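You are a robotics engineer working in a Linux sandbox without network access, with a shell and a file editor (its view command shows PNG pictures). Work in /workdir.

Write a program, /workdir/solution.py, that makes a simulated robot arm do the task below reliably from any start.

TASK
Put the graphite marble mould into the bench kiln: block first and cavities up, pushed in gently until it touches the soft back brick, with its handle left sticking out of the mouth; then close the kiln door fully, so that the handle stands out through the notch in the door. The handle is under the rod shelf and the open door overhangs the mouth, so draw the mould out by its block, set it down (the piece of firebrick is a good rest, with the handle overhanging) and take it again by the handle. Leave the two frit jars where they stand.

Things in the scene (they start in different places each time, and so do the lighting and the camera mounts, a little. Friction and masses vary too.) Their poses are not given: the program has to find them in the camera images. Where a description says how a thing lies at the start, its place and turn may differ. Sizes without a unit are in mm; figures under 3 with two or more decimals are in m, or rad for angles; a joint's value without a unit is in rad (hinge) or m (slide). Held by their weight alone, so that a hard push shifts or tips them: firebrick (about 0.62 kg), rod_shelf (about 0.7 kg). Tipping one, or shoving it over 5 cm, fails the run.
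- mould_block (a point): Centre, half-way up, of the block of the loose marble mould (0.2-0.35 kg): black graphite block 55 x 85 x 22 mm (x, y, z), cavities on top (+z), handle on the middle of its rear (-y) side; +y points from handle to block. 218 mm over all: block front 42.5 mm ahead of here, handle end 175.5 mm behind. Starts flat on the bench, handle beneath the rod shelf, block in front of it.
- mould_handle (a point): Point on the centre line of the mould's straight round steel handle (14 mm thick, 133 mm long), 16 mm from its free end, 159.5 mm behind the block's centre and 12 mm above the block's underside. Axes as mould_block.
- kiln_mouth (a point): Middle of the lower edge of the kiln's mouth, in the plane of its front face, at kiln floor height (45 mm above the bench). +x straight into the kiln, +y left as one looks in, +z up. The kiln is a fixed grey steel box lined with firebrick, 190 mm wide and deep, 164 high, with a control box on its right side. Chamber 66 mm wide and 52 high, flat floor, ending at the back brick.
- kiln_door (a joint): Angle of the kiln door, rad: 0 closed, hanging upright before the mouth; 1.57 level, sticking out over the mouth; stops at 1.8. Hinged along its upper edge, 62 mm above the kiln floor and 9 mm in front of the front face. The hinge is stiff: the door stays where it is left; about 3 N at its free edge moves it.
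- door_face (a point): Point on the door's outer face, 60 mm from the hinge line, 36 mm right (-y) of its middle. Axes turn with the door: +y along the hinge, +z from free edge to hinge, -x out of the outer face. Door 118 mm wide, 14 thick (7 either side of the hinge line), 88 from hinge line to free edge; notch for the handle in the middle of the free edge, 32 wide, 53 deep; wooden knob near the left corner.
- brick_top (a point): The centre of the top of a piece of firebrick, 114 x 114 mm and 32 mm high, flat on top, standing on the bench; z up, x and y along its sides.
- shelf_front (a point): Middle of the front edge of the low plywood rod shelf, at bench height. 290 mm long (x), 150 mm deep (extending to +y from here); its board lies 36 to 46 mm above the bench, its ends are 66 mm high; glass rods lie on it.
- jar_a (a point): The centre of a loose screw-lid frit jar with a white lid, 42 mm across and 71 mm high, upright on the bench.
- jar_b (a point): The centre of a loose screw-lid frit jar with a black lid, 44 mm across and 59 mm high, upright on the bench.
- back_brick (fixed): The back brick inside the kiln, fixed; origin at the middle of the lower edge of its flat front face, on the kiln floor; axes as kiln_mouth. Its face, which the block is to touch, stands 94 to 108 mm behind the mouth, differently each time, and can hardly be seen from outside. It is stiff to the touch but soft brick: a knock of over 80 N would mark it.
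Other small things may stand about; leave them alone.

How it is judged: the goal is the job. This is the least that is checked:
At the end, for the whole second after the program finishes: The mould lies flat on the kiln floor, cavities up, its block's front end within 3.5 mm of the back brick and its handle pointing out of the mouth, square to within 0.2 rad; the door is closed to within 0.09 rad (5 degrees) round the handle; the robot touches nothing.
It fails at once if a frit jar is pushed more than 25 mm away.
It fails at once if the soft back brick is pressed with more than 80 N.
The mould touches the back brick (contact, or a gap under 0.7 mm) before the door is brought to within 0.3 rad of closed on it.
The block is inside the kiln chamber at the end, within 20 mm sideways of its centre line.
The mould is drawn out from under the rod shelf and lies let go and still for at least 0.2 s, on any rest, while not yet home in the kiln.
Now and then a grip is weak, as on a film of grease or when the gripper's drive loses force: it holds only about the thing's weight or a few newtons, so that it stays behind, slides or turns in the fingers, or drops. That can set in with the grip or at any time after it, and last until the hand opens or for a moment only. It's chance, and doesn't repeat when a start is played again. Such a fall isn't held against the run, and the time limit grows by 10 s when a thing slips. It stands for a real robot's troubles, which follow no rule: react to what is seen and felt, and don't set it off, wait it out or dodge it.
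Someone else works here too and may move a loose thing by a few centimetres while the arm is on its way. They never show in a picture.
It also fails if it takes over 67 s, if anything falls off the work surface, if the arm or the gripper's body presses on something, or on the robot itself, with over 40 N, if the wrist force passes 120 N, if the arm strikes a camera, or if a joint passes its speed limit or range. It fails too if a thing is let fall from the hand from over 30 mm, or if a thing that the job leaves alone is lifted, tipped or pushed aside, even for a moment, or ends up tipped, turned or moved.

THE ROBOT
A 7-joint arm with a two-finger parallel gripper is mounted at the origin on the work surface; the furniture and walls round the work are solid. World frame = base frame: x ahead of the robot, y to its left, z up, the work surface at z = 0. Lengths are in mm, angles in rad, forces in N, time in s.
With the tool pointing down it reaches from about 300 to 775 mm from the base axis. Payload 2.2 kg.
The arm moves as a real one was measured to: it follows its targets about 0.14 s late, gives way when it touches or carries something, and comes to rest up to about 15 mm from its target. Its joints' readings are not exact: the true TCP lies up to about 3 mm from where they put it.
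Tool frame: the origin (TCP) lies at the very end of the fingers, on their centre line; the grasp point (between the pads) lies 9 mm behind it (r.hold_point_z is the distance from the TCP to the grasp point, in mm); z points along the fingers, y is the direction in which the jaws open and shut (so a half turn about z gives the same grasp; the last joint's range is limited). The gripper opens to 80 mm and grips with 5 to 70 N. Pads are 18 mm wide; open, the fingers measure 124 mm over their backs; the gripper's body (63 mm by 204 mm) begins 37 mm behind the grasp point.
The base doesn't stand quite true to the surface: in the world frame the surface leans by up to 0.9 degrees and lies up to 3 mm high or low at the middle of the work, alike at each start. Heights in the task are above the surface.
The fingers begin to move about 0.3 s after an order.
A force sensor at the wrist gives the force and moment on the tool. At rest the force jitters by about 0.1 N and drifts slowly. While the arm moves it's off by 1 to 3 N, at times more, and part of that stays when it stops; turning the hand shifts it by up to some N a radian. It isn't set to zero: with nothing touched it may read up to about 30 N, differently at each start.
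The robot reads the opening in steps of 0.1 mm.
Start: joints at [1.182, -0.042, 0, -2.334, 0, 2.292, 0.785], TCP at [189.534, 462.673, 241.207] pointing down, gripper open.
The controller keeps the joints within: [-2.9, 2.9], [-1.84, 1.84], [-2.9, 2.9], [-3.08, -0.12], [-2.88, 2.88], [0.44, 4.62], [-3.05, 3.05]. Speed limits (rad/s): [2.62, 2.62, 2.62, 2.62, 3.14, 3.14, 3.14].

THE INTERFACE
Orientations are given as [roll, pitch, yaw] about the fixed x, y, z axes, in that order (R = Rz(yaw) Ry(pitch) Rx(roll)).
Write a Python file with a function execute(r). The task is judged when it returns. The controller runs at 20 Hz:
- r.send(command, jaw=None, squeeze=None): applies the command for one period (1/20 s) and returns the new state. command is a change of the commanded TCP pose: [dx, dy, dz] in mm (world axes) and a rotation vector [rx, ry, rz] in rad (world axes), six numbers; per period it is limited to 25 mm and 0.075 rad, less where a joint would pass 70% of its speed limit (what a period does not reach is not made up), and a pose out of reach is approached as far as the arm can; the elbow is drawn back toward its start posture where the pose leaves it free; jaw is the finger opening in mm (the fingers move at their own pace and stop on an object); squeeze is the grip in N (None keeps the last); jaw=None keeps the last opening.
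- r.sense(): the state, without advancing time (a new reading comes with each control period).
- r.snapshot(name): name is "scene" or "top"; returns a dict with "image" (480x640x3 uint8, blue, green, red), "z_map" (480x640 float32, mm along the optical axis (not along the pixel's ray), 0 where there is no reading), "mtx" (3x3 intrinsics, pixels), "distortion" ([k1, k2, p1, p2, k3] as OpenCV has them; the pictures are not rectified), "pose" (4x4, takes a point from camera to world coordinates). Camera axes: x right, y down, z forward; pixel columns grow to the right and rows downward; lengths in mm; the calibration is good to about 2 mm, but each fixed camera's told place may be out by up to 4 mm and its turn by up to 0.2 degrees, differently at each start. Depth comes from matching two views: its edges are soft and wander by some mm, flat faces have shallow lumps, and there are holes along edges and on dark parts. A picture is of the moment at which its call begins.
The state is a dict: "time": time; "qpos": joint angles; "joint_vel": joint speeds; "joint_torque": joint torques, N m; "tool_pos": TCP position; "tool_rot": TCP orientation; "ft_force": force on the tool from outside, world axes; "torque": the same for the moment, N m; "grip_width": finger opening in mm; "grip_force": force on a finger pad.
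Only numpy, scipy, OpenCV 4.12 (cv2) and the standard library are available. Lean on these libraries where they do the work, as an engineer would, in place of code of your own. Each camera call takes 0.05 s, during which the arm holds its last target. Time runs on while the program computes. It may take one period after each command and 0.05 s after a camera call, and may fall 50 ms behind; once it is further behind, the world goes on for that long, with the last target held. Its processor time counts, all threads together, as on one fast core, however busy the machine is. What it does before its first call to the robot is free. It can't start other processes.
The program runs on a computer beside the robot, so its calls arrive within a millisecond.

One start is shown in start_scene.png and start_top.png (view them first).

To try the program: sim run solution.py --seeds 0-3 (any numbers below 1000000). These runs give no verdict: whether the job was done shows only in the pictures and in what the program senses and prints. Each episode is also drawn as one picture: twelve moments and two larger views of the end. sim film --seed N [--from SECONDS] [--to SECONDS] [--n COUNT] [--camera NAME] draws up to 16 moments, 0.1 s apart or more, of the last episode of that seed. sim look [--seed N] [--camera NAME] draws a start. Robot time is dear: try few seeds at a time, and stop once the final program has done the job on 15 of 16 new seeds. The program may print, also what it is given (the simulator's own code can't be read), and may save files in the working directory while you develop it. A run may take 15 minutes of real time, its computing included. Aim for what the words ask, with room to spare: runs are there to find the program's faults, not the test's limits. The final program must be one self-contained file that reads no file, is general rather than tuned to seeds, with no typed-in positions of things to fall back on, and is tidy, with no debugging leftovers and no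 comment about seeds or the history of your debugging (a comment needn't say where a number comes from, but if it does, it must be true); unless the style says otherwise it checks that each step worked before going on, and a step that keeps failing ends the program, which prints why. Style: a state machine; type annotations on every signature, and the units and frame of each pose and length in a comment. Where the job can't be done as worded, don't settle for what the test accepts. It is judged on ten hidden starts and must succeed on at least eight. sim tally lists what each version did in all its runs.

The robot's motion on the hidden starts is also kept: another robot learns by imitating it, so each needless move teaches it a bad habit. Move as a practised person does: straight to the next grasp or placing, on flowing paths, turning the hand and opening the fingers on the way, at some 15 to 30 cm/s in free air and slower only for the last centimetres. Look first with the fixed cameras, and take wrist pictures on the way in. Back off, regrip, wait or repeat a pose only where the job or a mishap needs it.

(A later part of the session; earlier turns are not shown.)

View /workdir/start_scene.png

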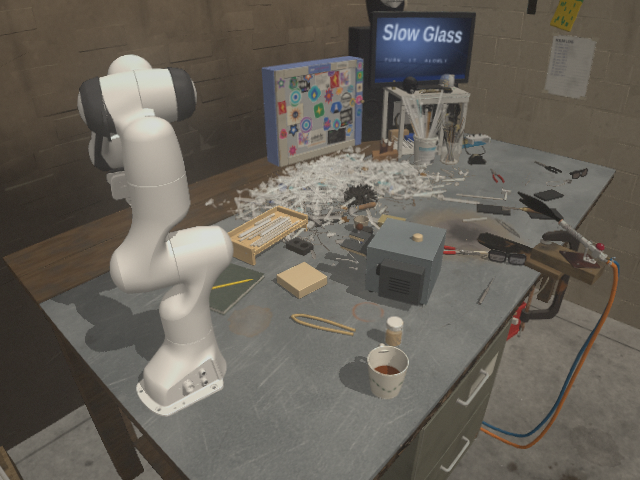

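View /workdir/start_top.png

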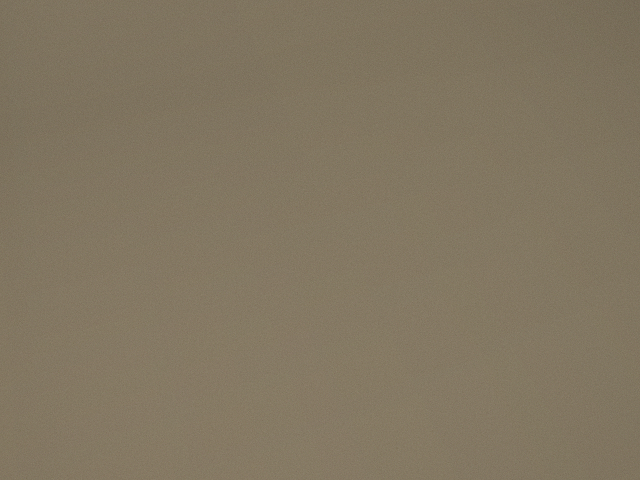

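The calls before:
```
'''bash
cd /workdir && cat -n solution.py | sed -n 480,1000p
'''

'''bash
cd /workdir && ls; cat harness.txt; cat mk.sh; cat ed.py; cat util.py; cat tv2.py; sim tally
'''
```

```text
   480	        board = cv2.dilate(cv2.resize(board, None, fx=2, fy=2), np.ones((9, 9), np.uint8))
   481	        wood = self.tan() & (board > 0)
   482	        columns = np.flatnonzero(wood.any(axis=0))
   483	        if len(columns) < 20:
   484	            return None
   485	        lowest = len(wood) - 0.5 - wood[::-1, columns].argmax(axis=0)
   486	        outline = self.camera.at_height(np.c_[columns, lowest], BOARD_Z)[:, :2]
   487	        offsets = [np.cross(np.r_[b - a, 0], np.c_[outline - a, 0 * columns])[:, 2]
   488	                   / np.linalg.norm(b - a) for a, b in zip(outline, outline[15:])]
   489	        edge = outline[max((abs(offset) < 5 for offset in offsets), key=np.sum)]
   490	        dx, dy, x, y = cv2.fitLine(edge.astype(np.float32), cv2.DIST_L2, 0, 0.01, 0.01).ravel()
   491	        shelf = pose(x, y, 0.0, np.arctan2(dx, -dy))
   492	        return shelf if relative(shelf, brick)[0, 3] > 0 else shelf @ pose(yaw=np.pi)
   493	
   494	
   495	# --------------------------------------------------------------------------------- arm
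   496	
   497	# Modified Denavit-Hartenberg rows: a (mm), d (mm), alpha (rad).
   498	LINKS = [(0, 333, 0), (0, 0, -np.pi / 2), (0, 316, np.pi / 2), (82.5, 0, np.pi / 2),
   499	         (-82.5, 384, -np.pi / 2), (0, 0, np.pi / 2), (88, 0, np.pi / 2)]
   500	# The arm's give and friction, fitted to a recorded motion in free air.
   501	JOINT_STIFFNESS = np.diag([116.0, 46.0, 133.0, 21.0, 37.0, 27.0, 11.0])  # N m / rad
   502	TOOL_STIFFNESS = np.diag([224e-6] * 3 + [8.4] * 3)  # N m / mm^2, N m / rad
   503	JOINT_FRICTION = np.array([0.9, 1.4, 0.75, 0.87, 1.09, 0.5, 0.39])  # N m
   504	HAND_WEIGHT_MOMENT = 1.7  # N m that the sensor shows with the empty hand held level
   505	HAND_IN_TOOL = np.diag([-1.0, 1.0, -1.0, 1.0])
   506	SMOOTHING = np.hanning(10)[1:-1] / np.hanning(10).sum()
   507	BUMP_FORCE = 32.0  # N, for two periods on end
   508	
   509	
   510	def jacobian_at(joints: Array, tcp: Array) -> Array:
   511	    """TCP motion (mm and rad, world axes) per rad of each joint; tcp in mm, world frame."""
   512	    frame, columns = np.eye(4), []
   513	    for (a, d, alpha), angle in zip(LINKS, joints):
   514	        cos, sin = np.cos(alpha), np.sin(alpha)
   515	        twist = np.array([[1, 0, 0, a], [0, cos, -sin, 0], [0, sin, cos, 0], [0, 0, 0, 1]])
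   516	        frame = frame @ twist @ pose(z=d, yaw=angle)
   517	        columns.append(np.r_[np.cross(frame[:3, 2], tcp - frame[:3, 3]), frame[:3, 2]])
   518	    return np.transpose(columns)
   519	
   520	
   521	class Arm:
   522	    """Moves the hand along smooth paths in the bench frame.
   523	
   524	    A lead point runs straight from goal to goal. Its running mean is the path, so that
   525	    one move flows into the next. Feedback and friction compensation hold the soft arm on
   526	    that path.
   527	    """
   528	
   529	    def __init__(self, robot: Any, camera: Camera) -> None:
   530	        self.robot, self.camera = robot, camera
   531	        self.bench = camera.bench.copy()  # world frame
   532	        self.opening = FULL_OPENING  # mm, as ordered
   533	        self.read(robot.sense())
   534	        self.tare = self.force
   535	        self.command = self.bench @ self.hand  # world frame
   536	        self.integral = np.zeros(6)  # mm and rad, bench axes
   537	        self.halt()
   538	
   539	    def read(self, state: dict[str, Any]) -> None:
   540	        """Take in a state: hand pose, force and moment at the wrist (bench axes)."""
   541	        tool = pose(*state["tool_pos"])
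   542	        tool[:3, :3] = Rotation.from_euler("xyz", state["tool_rot"]).as_matrix()
   543	        self.hand = relative(self.bench, tool @ HAND_IN_TOOL)
   544	        self.jacobian = jacobian_at(state["qpos"], tool[:3, 3])
   545	        self.joint_steps = np.linalg.pinv(self.jacobian)
   546	        self.velocity = self.jacobian @ state["joint_vel"]
   547	        self.force = np.asarray(state["ft_force"]) @ self.bench[:3, :3]
   548	        self.moment = np.asarray(state["torque"]) @ self.bench[:3, :3]
   549	        self.width = float(state["grip_width"])  # mm
   550	        self.pad_force = float(state["grip_force"])
   551	
   552	    def load_moment(self) -> Array:
   553	        """The moment at the wrist (bench axes) without that of the hand's own weight."""
   554	        return self.moment + HAND_WEIGHT_MOMENT * np.cross(self.hand[:3, 2], DOWN)
   555	
   556	    def halt(self) -> None:
   557	        """Drop the rest of the path and stay where the hand is."""
   558	        self.lead = coordinates(self.hand)
   559	        self.leads = deque([self.lead] * len(SMOOTHING), len(SMOOTHING))
   560	        self.path = deque([pose(*self.lead)] * 5, 5)
   561	
   562	    def correct(self, shift: Array) -> None:
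   563	        """Note that the hand is really further by shift (mm, bench axes) than was thought."""
   564	        self.bench = self.bench @ pose(*-shift)
   565	        self.hand = pose(*shift) @ self.hand
   566	        self.lead = self.lead + np.r_[shift, 0, 0]
   567	        self.leads = deque([lead + np.r_[shift, 0, 0] for lead in self.leads], self.leads.maxlen)
   568	        self.path = deque([pose(*shift) @ point for point in self.path], self.path.maxlen)
   569	
   570	    def advance(self, goal: Pose, speed: float) -> None:
   571	        """Extend the path by one period towards a hand pose, at speed (mm/s)."""
   572	        way = coordinates(goal) - self.lead
   573	        way[3] = (way[3] + np.pi) % (2 * np.pi) - np.pi
   574	        length = max(np.linalg.norm(way[:3]), 250 * np.linalg.norm(way[3:]))
   575	        turning = abs(self.joint_steps @ difference(goal, pose(*self.lead))).max()
   576	        periods = max(length / speed, turning / 1.15) / PERIOD
   577	        self.lead = self.lead + way / max(periods, 1.0)
   578	        self.leads.append(self.lead)
   579	        self.path.append(pose(*SMOOTHING @ np.array(self.leads)))
   580	
   581	    def offset(self) -> Array:
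   582	        """What to add to the path (mm and rad, bench axes) to keep the hand on it."""
   583	        older, due, newer, newest, _ = self.path
   584	        error = 0.7 * difference(due, self.hand) + 0.3 * difference(older, self.hand)
   585	        lagging = (0.8 * difference(due, older) + 0.2 * difference(newer, due)) / PERIOD
   586	        limit = np.repeat([20.0, 0.12], 3)
   587	        self.integral = np.clip(self.integral + 0.15 * error, -limit, limit)
   588	        wanted = self.joint_steps @ (difference(newest, newer) / PERIOD + 2.3 * error)
   589	        friction = 0.9 * JOINT_FRICTION * np.clip(wanted / 0.027, -1, 1)
   590	        stiffness = JOINT_STIFFNESS + self.jacobian.T @ TOOL_STIFFNESS @ self.jacobian
   591	        return (1.1 * error + 0.09 * (lagging - self.velocity) + self.integral
   592	                + self.jacobian @ np.linalg.solve(stiffness, friction))
   593	
   594	    def send(self, target: Pose, offset: Array) -> None:
   595	        """Command a hand pose plus an offset, as far as one period's limits allow."""
   596	        target = pose(*offset[:3]) @ target
   597	        target[:3, :3] = Rotation.from_rotvec(offset[3:]).as_matrix() @ target[:3, :3]
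   598	        step = difference(self.bench @ target, self.command)
   599	        step /= max(1.0, np.linalg.norm(step[:3]) / 24.5, np.linalg.norm(step[3:]) / 0.073,
   600	                    abs(self.joint_steps @ step).max() / 0.085)
   601	        self.command[:3, 3] += step[:3]
   602	        self.command[:3, :3] = Rotation.from_rotvec(step[3:]).as_matrix() @ self.command[:3, :3]
   603	        before = self.force
   604	        self.read(self.robot.send(step, self.opening, SQUEEZE))
   605	        if min(np.linalg.norm(force - self.tare) for force in (before, self.force)) > BUMP_FORCE:
   606	            self.halt()
   607	            raise Mishap("the hand ran into something")
   608	
   609	    def step(self, goal: Pose, speed: float) -> None:
   610	        """Move for one period towards a hand pose, at speed (mm/s)."""
   611	        self.advance(goal, speed)
   612	        self.send(self.path[-1], self.offset())
   613	
   614	    def look(self, goal: Pose | None = None, speed: float = SLOW) -> tuple[View, Pose]:
   615	        """Take a picture without breaking the move; also returns the hand's pose in it."""
   616	        goal = pose(*self.lead) if goal is None else goal
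   617	        self.advance(goal, speed)
   618	        offset = self.offset()
   619	        self.advance(goal, speed)
   620	        self.send(self.path[-2], offset + difference(self.path[-1], self.path[-2]) / 2)
   621	        hand, view = self.hand, View(self.camera, self.robot.snapshot("scene"))
   622	        self.read(self.robot.sense())
   623	        return view, hand
   624	
   625	    def remaining(self, goal: Pose) -> float:
   626	        """How far (mm; a rad counts as 250) the lead point still is from a hand pose."""
   627	        way = difference(pose(*coordinates(goal)), pose(*self.lead))
   628	        return float(max(np.linalg.norm(way[:3]), 250 * np.linalg.norm(way[3:])))
   629	
   630	    def move(self, goal: Pose, speed: float, until: Callable[[], bool] | None = None) -> bool:
   631	        """Lead the hand to a pose at speed (mm/s). True if until() stopped it on the way."""
   632	        while self.remaining(goal) > 0.1:
   633	            self.step(goal, speed)
   634	            if until is not None and until():
   635	                self.halt()
   636	                return True
   637	        return False
   638	
   639	    def wait(self, seconds: float, until: Callable[[], bool] | None = None) -> bool:
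   640	        """Let the path run out for some time. True if until() came about in that time."""
   641	        for _ in range(round(seconds / PERIOD)):
   642	            self.step(pose(*self.lead), SLOW)
   643	            if until is not None and until():
   644	                return True
   645	        return False
   646	
   647	    def resisted(self, direction: Array, force: float) -> Callable[[], bool]:
   648	        """A test for being held up along a direction (bench axes) by force (N) more than now.
   649	
   650	        The force reads badly in motion, so it counts only half until the hand has stalled.
   651	        """
   652	        start = self.force
   653	        return lambda: bool((start - self.force) @ direction
   654	                            > force * (1 if self.velocity[:3] @ direction < 12 else 2))
   655	
   656	    def feel(self, goal: Pose, speed: float, until: Callable[[], bool]) -> bool:
   657	        """Move all the way to a hand pose unless until() stops the hand; True if it did."""
   658	        stopped = self.move(goal, speed, until) or self.wait(0.4, until)
   659	        if stopped:
   660	            self.halt()
   661	        return stopped
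   662	
   663	
   664	# ------------------------------------------------------------------------------ the job
   665	
   666	class State(Enum):
   667	    GRIP = auto()
   668	    MOVE_TO_BRICK = auto()
   669	    SET_DOWN = auto()
   670	    CARRY_TO_KILN = auto()
   671	    ENTER = auto()
   672	    SEAT = auto()
   673	    LEAVE_HANDLE = auto()
   674	    CLOSE_DOOR = auto()
   675	    LAY_DOWN = auto()
   676	    FIND_MOULD = auto()
   677	    DONE = auto()
   678	
   679	
   680	@dataclass
   681	class Grip:
   682	    """A way to hold the mould."""
   683	    hand: Pose  # mould frame
   684	    opening: float  # mm, on the way in
   685	    width: float  # mm, when holding
   686	    hover: float  # mm above the grip, from where the hand comes straight down
   687	    fits_under_door: bool = False
   688	
   689	
   690	def block_grip(x: float) -> Grip:
   691	    """From above, across the block at x (mm, mould frame)."""
   692	    return Grip(pose(x, 0.0, 3.0), FULL_OPENING, BLOCK_WIDTH, 50.0)
   693	
   694	
   695	def handle_grip(lean: float, lift: float = 0.0) -> Grip:
   696	    """By the handle's end, leant back by lean (rad), the pads lift (mm) above its axis."""
   697	    hand = pose(HANDLE_GRIP_X, 0.0, HANDLE_Z + lift, pitch=-lean) @ pose(z=-PAD_Z)
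   698	    return Grip(hand, 46.0, HANDLE_WIDTH, 24.0, lean > 0.9)
   699	
   700	
   701	KILN_GRIPS = [handle_grip(1.05), handle_grip(0.95)]
   702	BLOCK_GRIPS = [block_grip(x) for x in (-5, 5, 15, 25, -20)]
   703	HANDLE_GRIPS = [handle_grip(lean, 3.0) for lean in (0.6, 0.3, 0.0)]
   704	PLAN = np.array([1.0, 1.0, 0.0, 1.0, 0.0])  # picks x, y and yaw from coordinates()
   705	CLEARANCE = 10.0  # mm between the hand and things it is not to touch
   706	MOUTH_AIM = -2.0  # mm, kiln frame y: the chamber's middle, as felt between its walls
   707	MAX_VISITS = {State.GRIP: 9}  # any other state may be entered five times
   708	
   709	
   710	class Job:
   711	    """The state machine. Each step checks its own result and names the next state."""
   712	
   713	    def __init__(self, robot: Any) -> None:
   714	        shots = [robot.snapshot("scene") for _ in range(2)]
   715	        self.camera = Camera(shots)
   716	        view = View(self.camera, shots[-1])
   717	        self.kiln = required(view.find_kiln(), "kiln")
   718	        self.brick = required(view.find_brick(), "firebrick")
   719	        self.shelf = required(view.find_shelf(self.brick), "rod shelf")
   720	        before_shelf = Box(self.shelf, (0, -250, 0), (160, 250, BLOCK_HEIGHT))
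   721	        self.mould = required(view.find_mould(before_shelf, self.brick), "mould")  # as it last lay
   722	        self.arm = Arm(robot, self.camera)
   723	        self.grip = BLOCK_GRIPS[0]
   724	        self.hand_on_mould = self.grip.hand  # mould frame, as gripped
   725	        self.rest = self.rest_pose()  # where the mould is to be set down
   726	        self.bench_felt = False
   727	        self.empty_moment = self.arm.load_moment()  # bench axes, just before the grip
   728	        self.snagged = 0  # periods for which the carried block has been dragging
   729	        self.aim = MOUTH_AIM  # mm, kiln frame y, at which the block is to enter
   730	        self.misses = 0  # times the block has met the rim of the mouth
   731	
   732	    def run(self) -> None:
   733	        """Step through the states until the job is done."""
   734	        steps: dict[State, Callable[[], State]] = {
   735	            State.GRIP: self.take_mould, State.MOVE_TO_BRICK: self.move_to_brick,
   736	            State.SET_DOWN: self.set_down, State.CARRY_TO_KILN: self.carry_to_kiln,
   737	            State.ENTER: self.enter, State.SEAT: self.seat,
   738	            State.LEAVE_HANDLE: self.leave_handle, State.CLOSE_DOOR: self.close_door,
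   739	            State.LAY_DOWN: self.lay_down, State.FIND_MOULD: self.find_mould}
   740	        state, visits = State.GRIP, Counter()
   741	        while state is not State.DONE:
   742	            visits[state] += 1
   743	            if visits[state] > MAX_VISITS.get(state, 5):
   744	                raise Failure(f"{state.name} keeps failing")
   745	            try:
   746	                state = steps[state]()
   747	            except Mishap as mishap:
   748	                if state in (State.SEAT, State.LEAVE_HANDLE, State.CLOSE_DOOR):
   749	                    raise Failure(f"{state.name}: {mishap}") from mishap
   750	                print(f"{state.name}: {mishap}")
   751	                self.arm.halt()
   752	                state = State.FIND_MOULD if state is State.GRIP else State.LAY_DOWN
   753	
   754	    # ---- what is known about the scene
   755	
   756	    def held_mould(self) -> Pose:
   757	        """Where the mould is if it has kept its place in the hand."""
   758	        return self.arm.hand @ np.linalg.inv(self.hand_on_mould)
   759	
   760	    def nose_depth(self) -> float:
   761	        """How far the held block's front is inside the kiln (mm, kiln frame x)."""
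   762	        return float(relative(self.kiln, self.held_mould() @ pose(NOSE_X))[0, 3])
   763	
   764	    def hand_for_nose(self, depth: float, height: float) -> Pose:
   765	        """The hand pose with the block's front at depth, height above the kiln floor (mm)."""
   766	        return self.kiln @ pose(depth - NOSE_X, self.aim, FLOOR_Z + height) @ self.hand_on_mould
   767	
   768	    def clearance(self, hand: Pose, opening: float) -> float:
   769	        """The least distance (mm) from the hand at a pose and opening to any obstacle."""
   770	        body = transform(hand, BODY)
   771	        points = np.concatenate([body, transform(hand, finger_points(opening))])
   772	        obstacles = [brick_box(self.brick), Box(self.shelf, (-150, -220, 0), (0, 220, 58)),
   773	                     Box(self.kiln, (0, -140, 0), (KILN_SIZE, 95, KILN_HEIGHT)),
   774	                     Box(self.kiln, (HINGE_X - DOOR_LENGTH, -59, 90), (0, 59, 400))]
   775	        return min(body[:, 2].min(), *(box.distance(points).min() for box in obstacles))
   776	
   777	    def roomiest(self, mould: Pose, grips: Sequence[Grip]) -> tuple[Grip, float]:
   778	        """The first grip with full clearance, or else the one with most; and that (mm)."""
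   779	        upright = pose(*coordinates(mould))
   780	        return max(((grip, min(self.clearance(upright @ grip.hand, grip.opening), CLEARANCE))
   781	                    for grip in grips), key=lambda choice: choice[1])
   782	
   783	    def choose_grip(self) -> Grip:
   784	        """A kiln grip if the mould lies flat on the brick, else a grip to fetch it there."""
   785	        if self.mould[2, 2] > 0.998 and self.mould[2, 3] > BRICK_HEIGHT - 3:
   786	            grip, room = self.roomiest(self.mould, KILN_GRIPS)
   787	            if room > 2:
   788	                return grip
   789	        on_edge = abs(self.mould[2, 1]) > 0.15
   790	        grip, room = self.roomiest(self.mould, HANDLE_GRIPS if on_edge
   791	                                   else BLOCK_GRIPS + HANDLE_GRIPS)
   792	        if room <= 0:
   793	            raise Failure("the mould lies where the hand cannot get at it")
   794	        return grip
   795	
   796	    def grip_pose(self) -> Pose:
   797	        """The hand's pose for the chosen grip."""
   798	        return pose(*coordinates(self.mould)) @ self.grip.hand
   799	
   800	    def follow_mould(self, view: View) -> bool:
   801	        """Aim anew if the picture shows the mould moved or turned; True if by much.
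   802	
   803	        A mould that the hand has set down is known better than the camera can place it,
   804	        so the handle grips allow for a larger difference.
   805	        """
   806	        seen, before = view.mould_near(self.mould, 20, 0.4), self.grip_pose()
   807	        if seen is None:
   808	            return False
   809	        x, y, _, turn, _ = coordinates(relative(self.mould, seen))
   810	        if np.hypot(x, y) > (5 if self.grip.width == BLOCK_WIDTH else 13):
   811	            self.mould = seen
   812	            self.grip = self.choose_grip()
   813	        elif abs(turn) > 0.035:
   814	            self.mould = self.mould @ pose(yaw=turn)
   815	        return bool(np.linalg.norm(difference(self.grip_pose(), before)[:3]) > 8)
   816	
   817	    def check_hold(self) -> bool:
   818	        """Raise a mishap if the fingers have lost the mould. Never stops a move otherwise."""
   819	        if abs(self.arm.width - self.grip.width) > 5:
   820	            raise Mishap("the mould slid out of the fingers")
   821	        return False
   822	
   823	    def check_level(self) -> bool:
   824	        """As check_hold, and the block's weight must hang on the wrist while in the air."""
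   825	        airborne = self.held_mould()[2, 3] > BRICK_HEIGHT + 12 and self.nose_depth() < 8
   826	        weight = (self.arm.load_moment() - self.empty_moment) @ self.arm.hand[:3, 1]  # N m
   827	        if airborne and weight < 0.25:
   828	            raise Mishap("the handle turned in the fingers")
   829	        return self.check_hold()
   830	
   831	    def check_free(self) -> bool:
   832	        """As check_hold, and a mould held by its block must not drag on anything."""
   833	        drag = np.linalg.norm(self.arm.load_moment() - self.empty_moment)  # N m
   834	        lifted = self.held_mould()[2, 3] > self.mould[2, 3] + 2
   835	        dragging = lifted and drag > 0.5 and self.grip.width == BLOCK_WIDTH
   836	        self.snagged = self.snagged + 1 if dragging else 0
   837	        if self.snagged > 2:
   838	            raise Mishap("the mould is catching on something")
   839	        return self.check_hold()
   840	
   841	    def carry(self, mould: Pose, speed: float) -> None:
   842	        """Lead the held mould to a pose, at speed (mm/s)."""
   843	        self.arm.move(mould @ self.hand_on_mould, speed, self.check_free)
   844	
   845	    def close_fingers(self) -> None:
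   846	        """Close on the mould and make sure that it is between the fingers."""
   847	        arm = self.arm
   848	        arm.opening = 0.0
   849	        arm.wait(1.5, lambda: arm.pad_force > SQUEEZE / 2 or arm.width < self.grip.width + 0.5)
   850	        arm.wait(0.05)
   851	        self.check_hold()
   852	
   853	    def open_fingers(self, opening: float) -> None:
   854	        """Open to a width (mm) and wait until the mould is free."""
   855	        arm, held = self.arm, self.arm.width
   856	        arm.opening = opening
   857	        if not arm.wait(1.5, lambda: arm.width > min(held + 8, opening - 2)):
   858	            raise Failure("the fingers do not open")
   859	
   860	    # ---- the states
   861	
   862	    def take_mould(self) -> State:
   863	        """Go to the mould, watching it on the way, and grip it."""
   864	        arm = self.arm
   865	        self.grip = self.choose_grip()
   866	        self.approach()
   867	        if self.grip.width == BLOCK_WIDTH:
   868	            self.straddle_block()
   869	        else:
   870	            if arm.move(self.grip_pose(), SLOW, arm.resisted(DOWN, 8)):
   871	                raise Mishap("the fingers came down on something")
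   872	            arm.opening = 0.0
   873	            arm.wait(0.3)
   874	            self.empty_moment = arm.load_moment()
   875	        self.close_fingers()
   876	        x, _, z, _, pitch = coordinates(relative(pose(*coordinates(self.mould)), arm.hand))
   877	        self.hand_on_mould = pose(x, 0.0, z, 0.0, pitch)
   878	        view, hand = arm.look()
   879	        self.register(view, hand)
   880	        if self.grip.fits_under_door:
   881	            return State.CARRY_TO_KILN
   882	        self.brick = view.brick_again(self.brick)
   883	        return State.MOVE_TO_BRICK
   884	
   885	    def approach(self) -> None:
   886	        """Bring the hand to just above the grip, following the mould if someone moves it."""
   887	        arm = self.arm
   888	        for _ in range(4):
   889	            periods = 0
   890	            while arm.remaining(hover := raised(self.grip_pose(), self.grip.hover)) > 0.1:
   891	                if self.grip.opening > arm.opening or arm.remaining(hover) < 90:
   892	                    arm.opening = self.grip.opening
   893	                periods += 1
   894	                if periods % 10 == 0:
   895	                    self.follow_mould(arm.look(hover, TRAVEL)[0])
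   896	                else:
   897	                    arm.step(hover, TRAVEL)
   898	            low = raised(self.grip_pose(), self.grip.hover * 0.55)
   899	            arm.move(low, 2.4 * self.grip.hover)
   900	            if not self.follow_mould(arm.look(self.grip_pose(), SLOW)[0]):
   901	                return
   902	        raise Mishap("the mould does not keep still")
   903	
   904	    def straddle_block(self) -> None:
   905	        """Lower the open fingers beside the block until they feel what it lies on."""
   906	        arm = self.arm
   907	        for _ in range(3):
   908	            goal, moment, force = self.grip_pose(), arm.moment, arm.force
   909	            touched = arm.resisted(DOWN, 6)
   910	            stopped = arm.move(raised(goal, 6), SLOW, touched)
   911	            self.empty_moment = arm.load_moment()
   912	            if self.bench_felt:
   913	                stopped = stopped or arm.feel(goal, TOUCH, touched)
   914	            elif not (stopped := stopped or arm.feel(raised(goal, -16), TOUCH, touched)):
   915	                raise Mishap("the fingers found no bench beside the block")
   916	            if arm.hand[2, 3] < goal[2, 3] + 9:
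   917	                if stopped and not self.bench_felt:
   918	                    arm.correct(DOWN * (arm.hand[2, 3] - self.mould[2, 3]))
   919	                    self.bench_felt = True
   920	                arm.move(goal, SLOW)
   921	                return
   922	            # A finger stands on the block, which therefore lies further to that side.
   923	            arm.wait(0.2)
   924	            lever = arm.hand[:3, 2] * SENSOR_Z / 1000
   925	            twist = arm.moment - moment + np.cross(lever, arm.force - force)
   926	            arm.move(raised(goal, 35), SLOW)
   927	            arm.wait(0.3)
   928	            if not self.follow_mould(arm.look()[0]):
   929	                arm.correct(-8 * np.sign(twist @ arm.hand[:3, 0]) * arm.hand[:3, 1])
   930	            arm.move(raised(self.grip_pose(), 35), SLOW)
   931	            arm.wait(0.2)
   932	        raise Mishap("the fingers keep landing on the block")
   933	
   934	    def register(self, view: View, hand: Pose) -> None:
   935	        """Line up arm and camera on the gripped mould, which the pads have centred.
   936	
   937	        With a fetching grip the block is half hidden, or not lying flat, so that only a
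   938	        clear shift along the mould is believed.
   939	        """
   940	        held = hand @ np.linalg.inv(self.hand_on_mould)
   941	        seen = view.mould_near(held, 12, 0.0)
   942	        if seen is None:
   943	            return
   944	        along, across, _ = relative(held, seen)[:3, 3]
   945	        if self.grip.fits_under_door:
   946	            self.arm.correct(across * held[:3, 1])
   947	        if self.grip.fits_under_door or abs(along) > 8:
   948	            self.hand_on_mould = pose(-along) @ self.hand_on_mould
   949	
   950	    def rest_pose(self) -> Pose:
   951	        """The mould on the brick with room for both grips, facing as the kiln does if it can."""
   952	        best, most = self.brick, -np.inf
   953	        for turn, ahead in product((0.0, -0.2, 0.2, -0.4, 0.4), (20.0, 32.0, 42.0, 5.0)):
   954	            rest = pose(*self.brick[:2, 3], BRICK_HEIGHT, heading(self.kiln) + turn) @ pose(ahead)
   955	            room = min(self.clearance(rest @ KILN_GRIPS[0].hand, KILN_GRIPS[0].opening),
   956	                       self.clearance(raised(rest @ self.hand_on_mould, 12), self.grip.opening))
   957	            if room > most:
   958	                best, most = rest, room
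   959	            if room >= CLEARANCE:
   960	                break
   961	        return best
   962	
   963	    def move_to_brick(self) -> State:
   964	        """Draw the handle out from under the shelf and bring the block over the brick."""
   965	        x, y, z, yaw, _ = coordinates(self.held_mould())
   966	        self.rest = self.rest_pose()
   967	        level, over = pose(x, y, 0.0, yaw), raised(self.rest, 15)
   968	        in_shelf = relative(self.shelf, level @ pose(HANDLE_END_X))
   969	        draw = (14 - in_shelf[0, 3]) / max(in_shelf[0, 0], 0.5)  # mm to free the handle
   970	        share = 0.0  # of the way to the brick, by which the mould is to be at full height
   971	        if draw > 0:
   972	            self.draw_out(level, draw)
   973	            level, share = level @ pose(draw), 0.2
   974	        start, way = coordinates(level), coordinates(over) - coordinates(level)
   975	        while share < 0.6 and self.brick_gap(pose(*start + (share + 0.1) * way * PLAN)) > 30:
   976	            share += 0.1
   977	        self.carry(raised(pose(*start + share * way * PLAN), max(over[2, 3], z + 15)), NEAR * 1.2)
   978	        self.carry(over, TRAVEL * 0.85)
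   979	        return State.SET_DOWN
   980	
   981	    def brick_gap(self, mould: Pose) -> float:
   982	        """The distance (mm) from the brick to the mould at a pose."""
   983	        return float(brick_box(self.brick).distance(transform(mould, UNDERSIDE)).min())
   984	
   985	    def draw_out(self, start: Pose, draw: float) -> None:
   986	        """Pull the mould draw (mm) forward from the pose start.
   987	
   988	        If the brick is in the way the mould is drawn nose up, along a slope that passes
   989	        under the shelf's edge and over the brick's.
   990	        """
   991	        lift, margin = 7.0, 18.0  # mm: of the handle's 17 of headroom; from block to brick
   992	        free = next((pull for pull in np.arange(0.0, draw, 4.0)
   993	                     if self.brick_gap(start @ pose(pull)) < margin), draw)
   994	        if free >= draw:
   995	            self.carry(start @ pose(3.0, 0.0, lift), SLOW)
   996	            self.carry(start @ pose(draw, 0.0, lift), NEAR)
   997	            return
   998	        length, nose_z = NOSE_X - HANDLE_END_X, BRICK_HEIGHT + 7  # mm
   999	        under = max(draw - free - 2 * margin, 0.0)  # mm of handle, as the nose gets to the brick
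  1000	        slope = min((nose_z - lift) / (length - under), (nose_z + 3) / length)
```

```text
d0.pkl
data
dev.py
dyn.py
ed.py
ends.py
exp1.pkl
exp1.py
exp2.pkl
exp2.py
fault.txt
harness.txt
id1.py
id2.py
id3.py
keys
logs
m1.py
mk.sh
moved.txt
pics
plot.py
probe.py
shift.txt
show.py
solution.py
start_scene.png
start_top.png
sur.py
t3.py
t4.py
tv.py
tv2.py
util.py
v.png
v2.png
v3.png
v4.png
vis.py
vis0.py
wall.txt
x.npy

import pickle, time as _t
LOG=[];PICS=[];CTX={'tag':'','job':None,'t0':0,'n':Counter()}
def _c(T): return (coordinates(T)*[1,1,1,57.3,57.3]).round(1).tolist()
def _now(): return LOG[-1]['time'] if LOG else 0
class Spy:
    def __init__(s,r): s.r=r
    def sense(s): return s.r.sense()
    def snapshot(s,n):
        p=s.r.snapshot(n);j=CTX['job'];PICS.append((CTX['tag'],_now(),p,j.arm.hand.copy() if j else None,j.arm.bench.copy() if j else None));return p
    def send(s,c,jaw,sq):
        sq=fault(sq,jaw)
        st=s.r.send(c,jaw,sq);a=CTX['job'].arm
        LOG.append(dict(st,tag=CTX['tag'],bench=a.bench.copy(),due=a.path[1],hand=a.hand,I=a.integral.copy(),held=CTX['job'].held_mould(),cmd=np.array(c)));return st
def fault(sq,jaw): return sq
def _wrap(name):
    f=getattr(Job,name)
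    def g(self,*a):
        CTX['tag']=name;CTX['t0']=_now();CTX['n'][name]+=1
        try: return f(self,*a)
        finally: print(f"{_now():5.2f} {name} end: held/kiln {_c(relative(self.kiln,self.held_mould()@pose(NOSE_X)))} hand/kiln {_c(relative(self.kiln,self.arm.hand))} w {self.arm.width:.1f}") if name in VERB else 0
    setattr(Job,name,g)
VERB=('seat','lay_down','find_mould')
for n in 'take_mould move_to_brick set_down carry_to_kiln enter seat leave_handle close_door lay_down find_mould'.split(): _wrap(n)
_mn=View.mould_near
def mn(self,g,r,t):
    o=_mn(self,g,r,t);NEARS.append(f"{_now():.1f}:"+('None' if o is None else str(_c(relative(g,o))[:2]+_c(relative(g,o))[3:4])));return o
NEARS=[];View.mould_near=mn
_co=Arm.correct
def co(self,s): NEARS.append(f"CORRECT{s.round(1)}");_co(self,s)
Arm.correct=co
_init=Job.__init__
def init(self,r):
    _init(self,Spy(r));CTX['job']=self;print('kiln',_c(self.kiln)[:4],'brick',_c(self.brick)[:4],'mould',_c(self.mould)[:4],'plane',self.camera.bench[2,3].round(1))
Job.__init__=init
_ex=execute
def execute(r):
    key=int(abs(r.sense()['ft_force'][0])*1e5)
    try:_ex(r)
    finally:
        j=CTX['job'];print(' '.join(NEARS))
        if j:
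            d=[l for l in LOG if l['tag']=='close_door']
            if d: print('door tip x',max(relative(j.kiln,l['hand'])[0,3] for l in d).round(1),'expected',relative(j.kiln,j.door_push(0))[0,3].round(1))
            PICS.append(('end',_now(),r.snapshot('scene'),j.arm.hand,j.arm.bench))
        print('log',key)
        pickle.dump((LOG,PICS,j and (j.kiln,j.brick,j.shelf)),open(f'logs/{key}.pkl','wb'))
cat solution.py harness.txt $2 > dev.py; echo "FAULTS=$1" >> dev.py; cat fault.txt >> dev.py
s=open('solution.py').read()
def rep(a,b,n=1):
    global s
    assert s.count(a)==n,(s.count(a),a);s=s.replace(a,b)
def between(a,b,new):
    global s
    i=s.index(a);j=s.index(b,i);s=s[:i]+new+s[j:]
def save(): open('solution.py','w').write(s)
import pickle,cv2,numpy as np
def load(i): return pickle.load(open(f'data/s{i}.pkl','rb'))
def cloud(s,z=None):
    z=s['z_map'] if z is None else z
    v,u=np.mgrid[:480,:640]
    n=cv2.undistortPoints(np.stack([u,v],-1).reshape(-1,1,2).astype('f8'),np.array(s['mtx']),np.array(s['distortion'])).reshape(480,640,2)
    P=np.dstack([n*z[...,None],z])
    T=np.array(s['pose']); return P@T[:3,:3].T+T[:3,3]
from tv import *
o=[]
for i in range(32):
  try:
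    d=load(i);cam=S.Camera(d['scene'][:2]);v=S.View(cam,d['scene'][1])
    j=S.Job.__new__(S.Job);j.kiln=K=v.find_kiln();j.brick=B=v.find_brick();j.shelf=H=v.find_shelf(B);j.mould=M=v.find_mould(S.Box(H,(0,-250,0),(160,250,22)),B)
    c=lambda T:(S.coordinates(T)[[0,1,3]]*[1,1,57.3]).round(0)
    j.grip=g=j.choose_grip();j.hand_on_mould=g.hand;R=j.rest_pose();draw_=14-S.relative(H,M@S.pose(-175.5))[0,3]
    free=next((p for p in range(0,300,5) if j.brick_gap(M@S.pose(p))<20),999)
    print(i,c(K),'brick/k',c(S.relative(K,B))[:2],'m/shelf',c(S.relative(H,M)),'q',round(v.fit(S.KILN_EDGES,K,[1.5])[1],2),round(v.fit(S.BRICK_EDGES,B,[1.5])[1],2),round(v.match_block(M,2)[1],2),round(v.fit(S.BLOCK_EDGES,M,[1.5])[1],2),'gx',g.hand[0,3],'ahead',np.linalg.norm((R-B)[:2,3]).round(),'turn',round(S.heading(R)-S.heading(K),1),'clr',j.clearance(R@S.KILN_GRIPS[0].hand,46).round(),'draw-free',round(draw_-free))
    o.append(draw(cam,v.colour,[(v.visible(m,T)[0],T) for m,T in((S.KILN_EDGES,K),(S.BRICK_EDGES,B),(S.BLOCK_EDGES,M))]+[(np.array([[[0,y,36],[0,y+20,36]] for y in range(-100,100,20)]),H)],(340,262),(150,75),2))
  except Exception as e: print(i,'ERR',repr(e));o.append(cv2.resize(d['scene'][0]['image'][187:337,190:490],None,fx=2,fy=2))
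o=o[8:];cv2.imwrite('v.png',np.vstack([np.hstack(o[j:j+3]) for j in range(0,24,3)]))
versions 1-7: 38 runs
version 8, dev.py: 4 runs, on seeds 11,13,20,31; peak wrist force 22 N, highest fall 0 mm, largest shift of a thing to be left alone 0 mm
version 9, dev.py: 1 runs, on seeds 2; peak wrist force 17 N, highest fall 0 mm, largest shift of a thing to be left alone 6 mm
version 10, dev.py: 1 runs, on seeds 4; peak wrist force 17 N, highest fall 0 mm, largest shift of a thing to be left alone 0 mm
version 11, dev.py: 1 runs, on seeds 5; peak wrist force 16 N, highest fall 0 mm, largest shift of a thing to be left alone 0 mm
version 12, dev.py: 1 runs, on seeds 6; peak wrist force 21 N, highest fall 5 mm, largest shift of a thing to be left alone 0 mm
version 13, dev.py: 1 runs, on seeds 7; peak wrist force 18 N, highest fall 0 mm, largest shift of a thing to be left alone 0 mm
version 14, dev.py: 1 runs, on seeds 8; peak wrist force 20 N, highest fall 5 mm, largest shift of a thing to be left alone 0 mm
version 15, dev.py: 1 runs, on seeds 8; peak wrist force 17 N, highest fall 25 mm, largest shift of a thing to be left alone 0 mm
version 16, dev.py: 2 runs, on seeds 9-10; peak wrist force 18 N, highest fall 9 mm, largest shift of a thing to be left alone 0 mm
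version 17, dev.py: 1 runs, on seeds 0; peak wrist force 19 N, highest fall 3 mm, largest shift of a thing to be left alone 0 mm
version 18, dev.py: 1 runs, on seeds 2; peak wrist force 17 N, highest fall 2 mm, largest shift of a thing to be left alone 3 mm
version 19, dev.py: 1 runs, on seeds 1; peak wrist force 9 N, highest fall 0 mm, largest shift of a thing to be left alone 1 mm
The program as it stands hasn't run.
```

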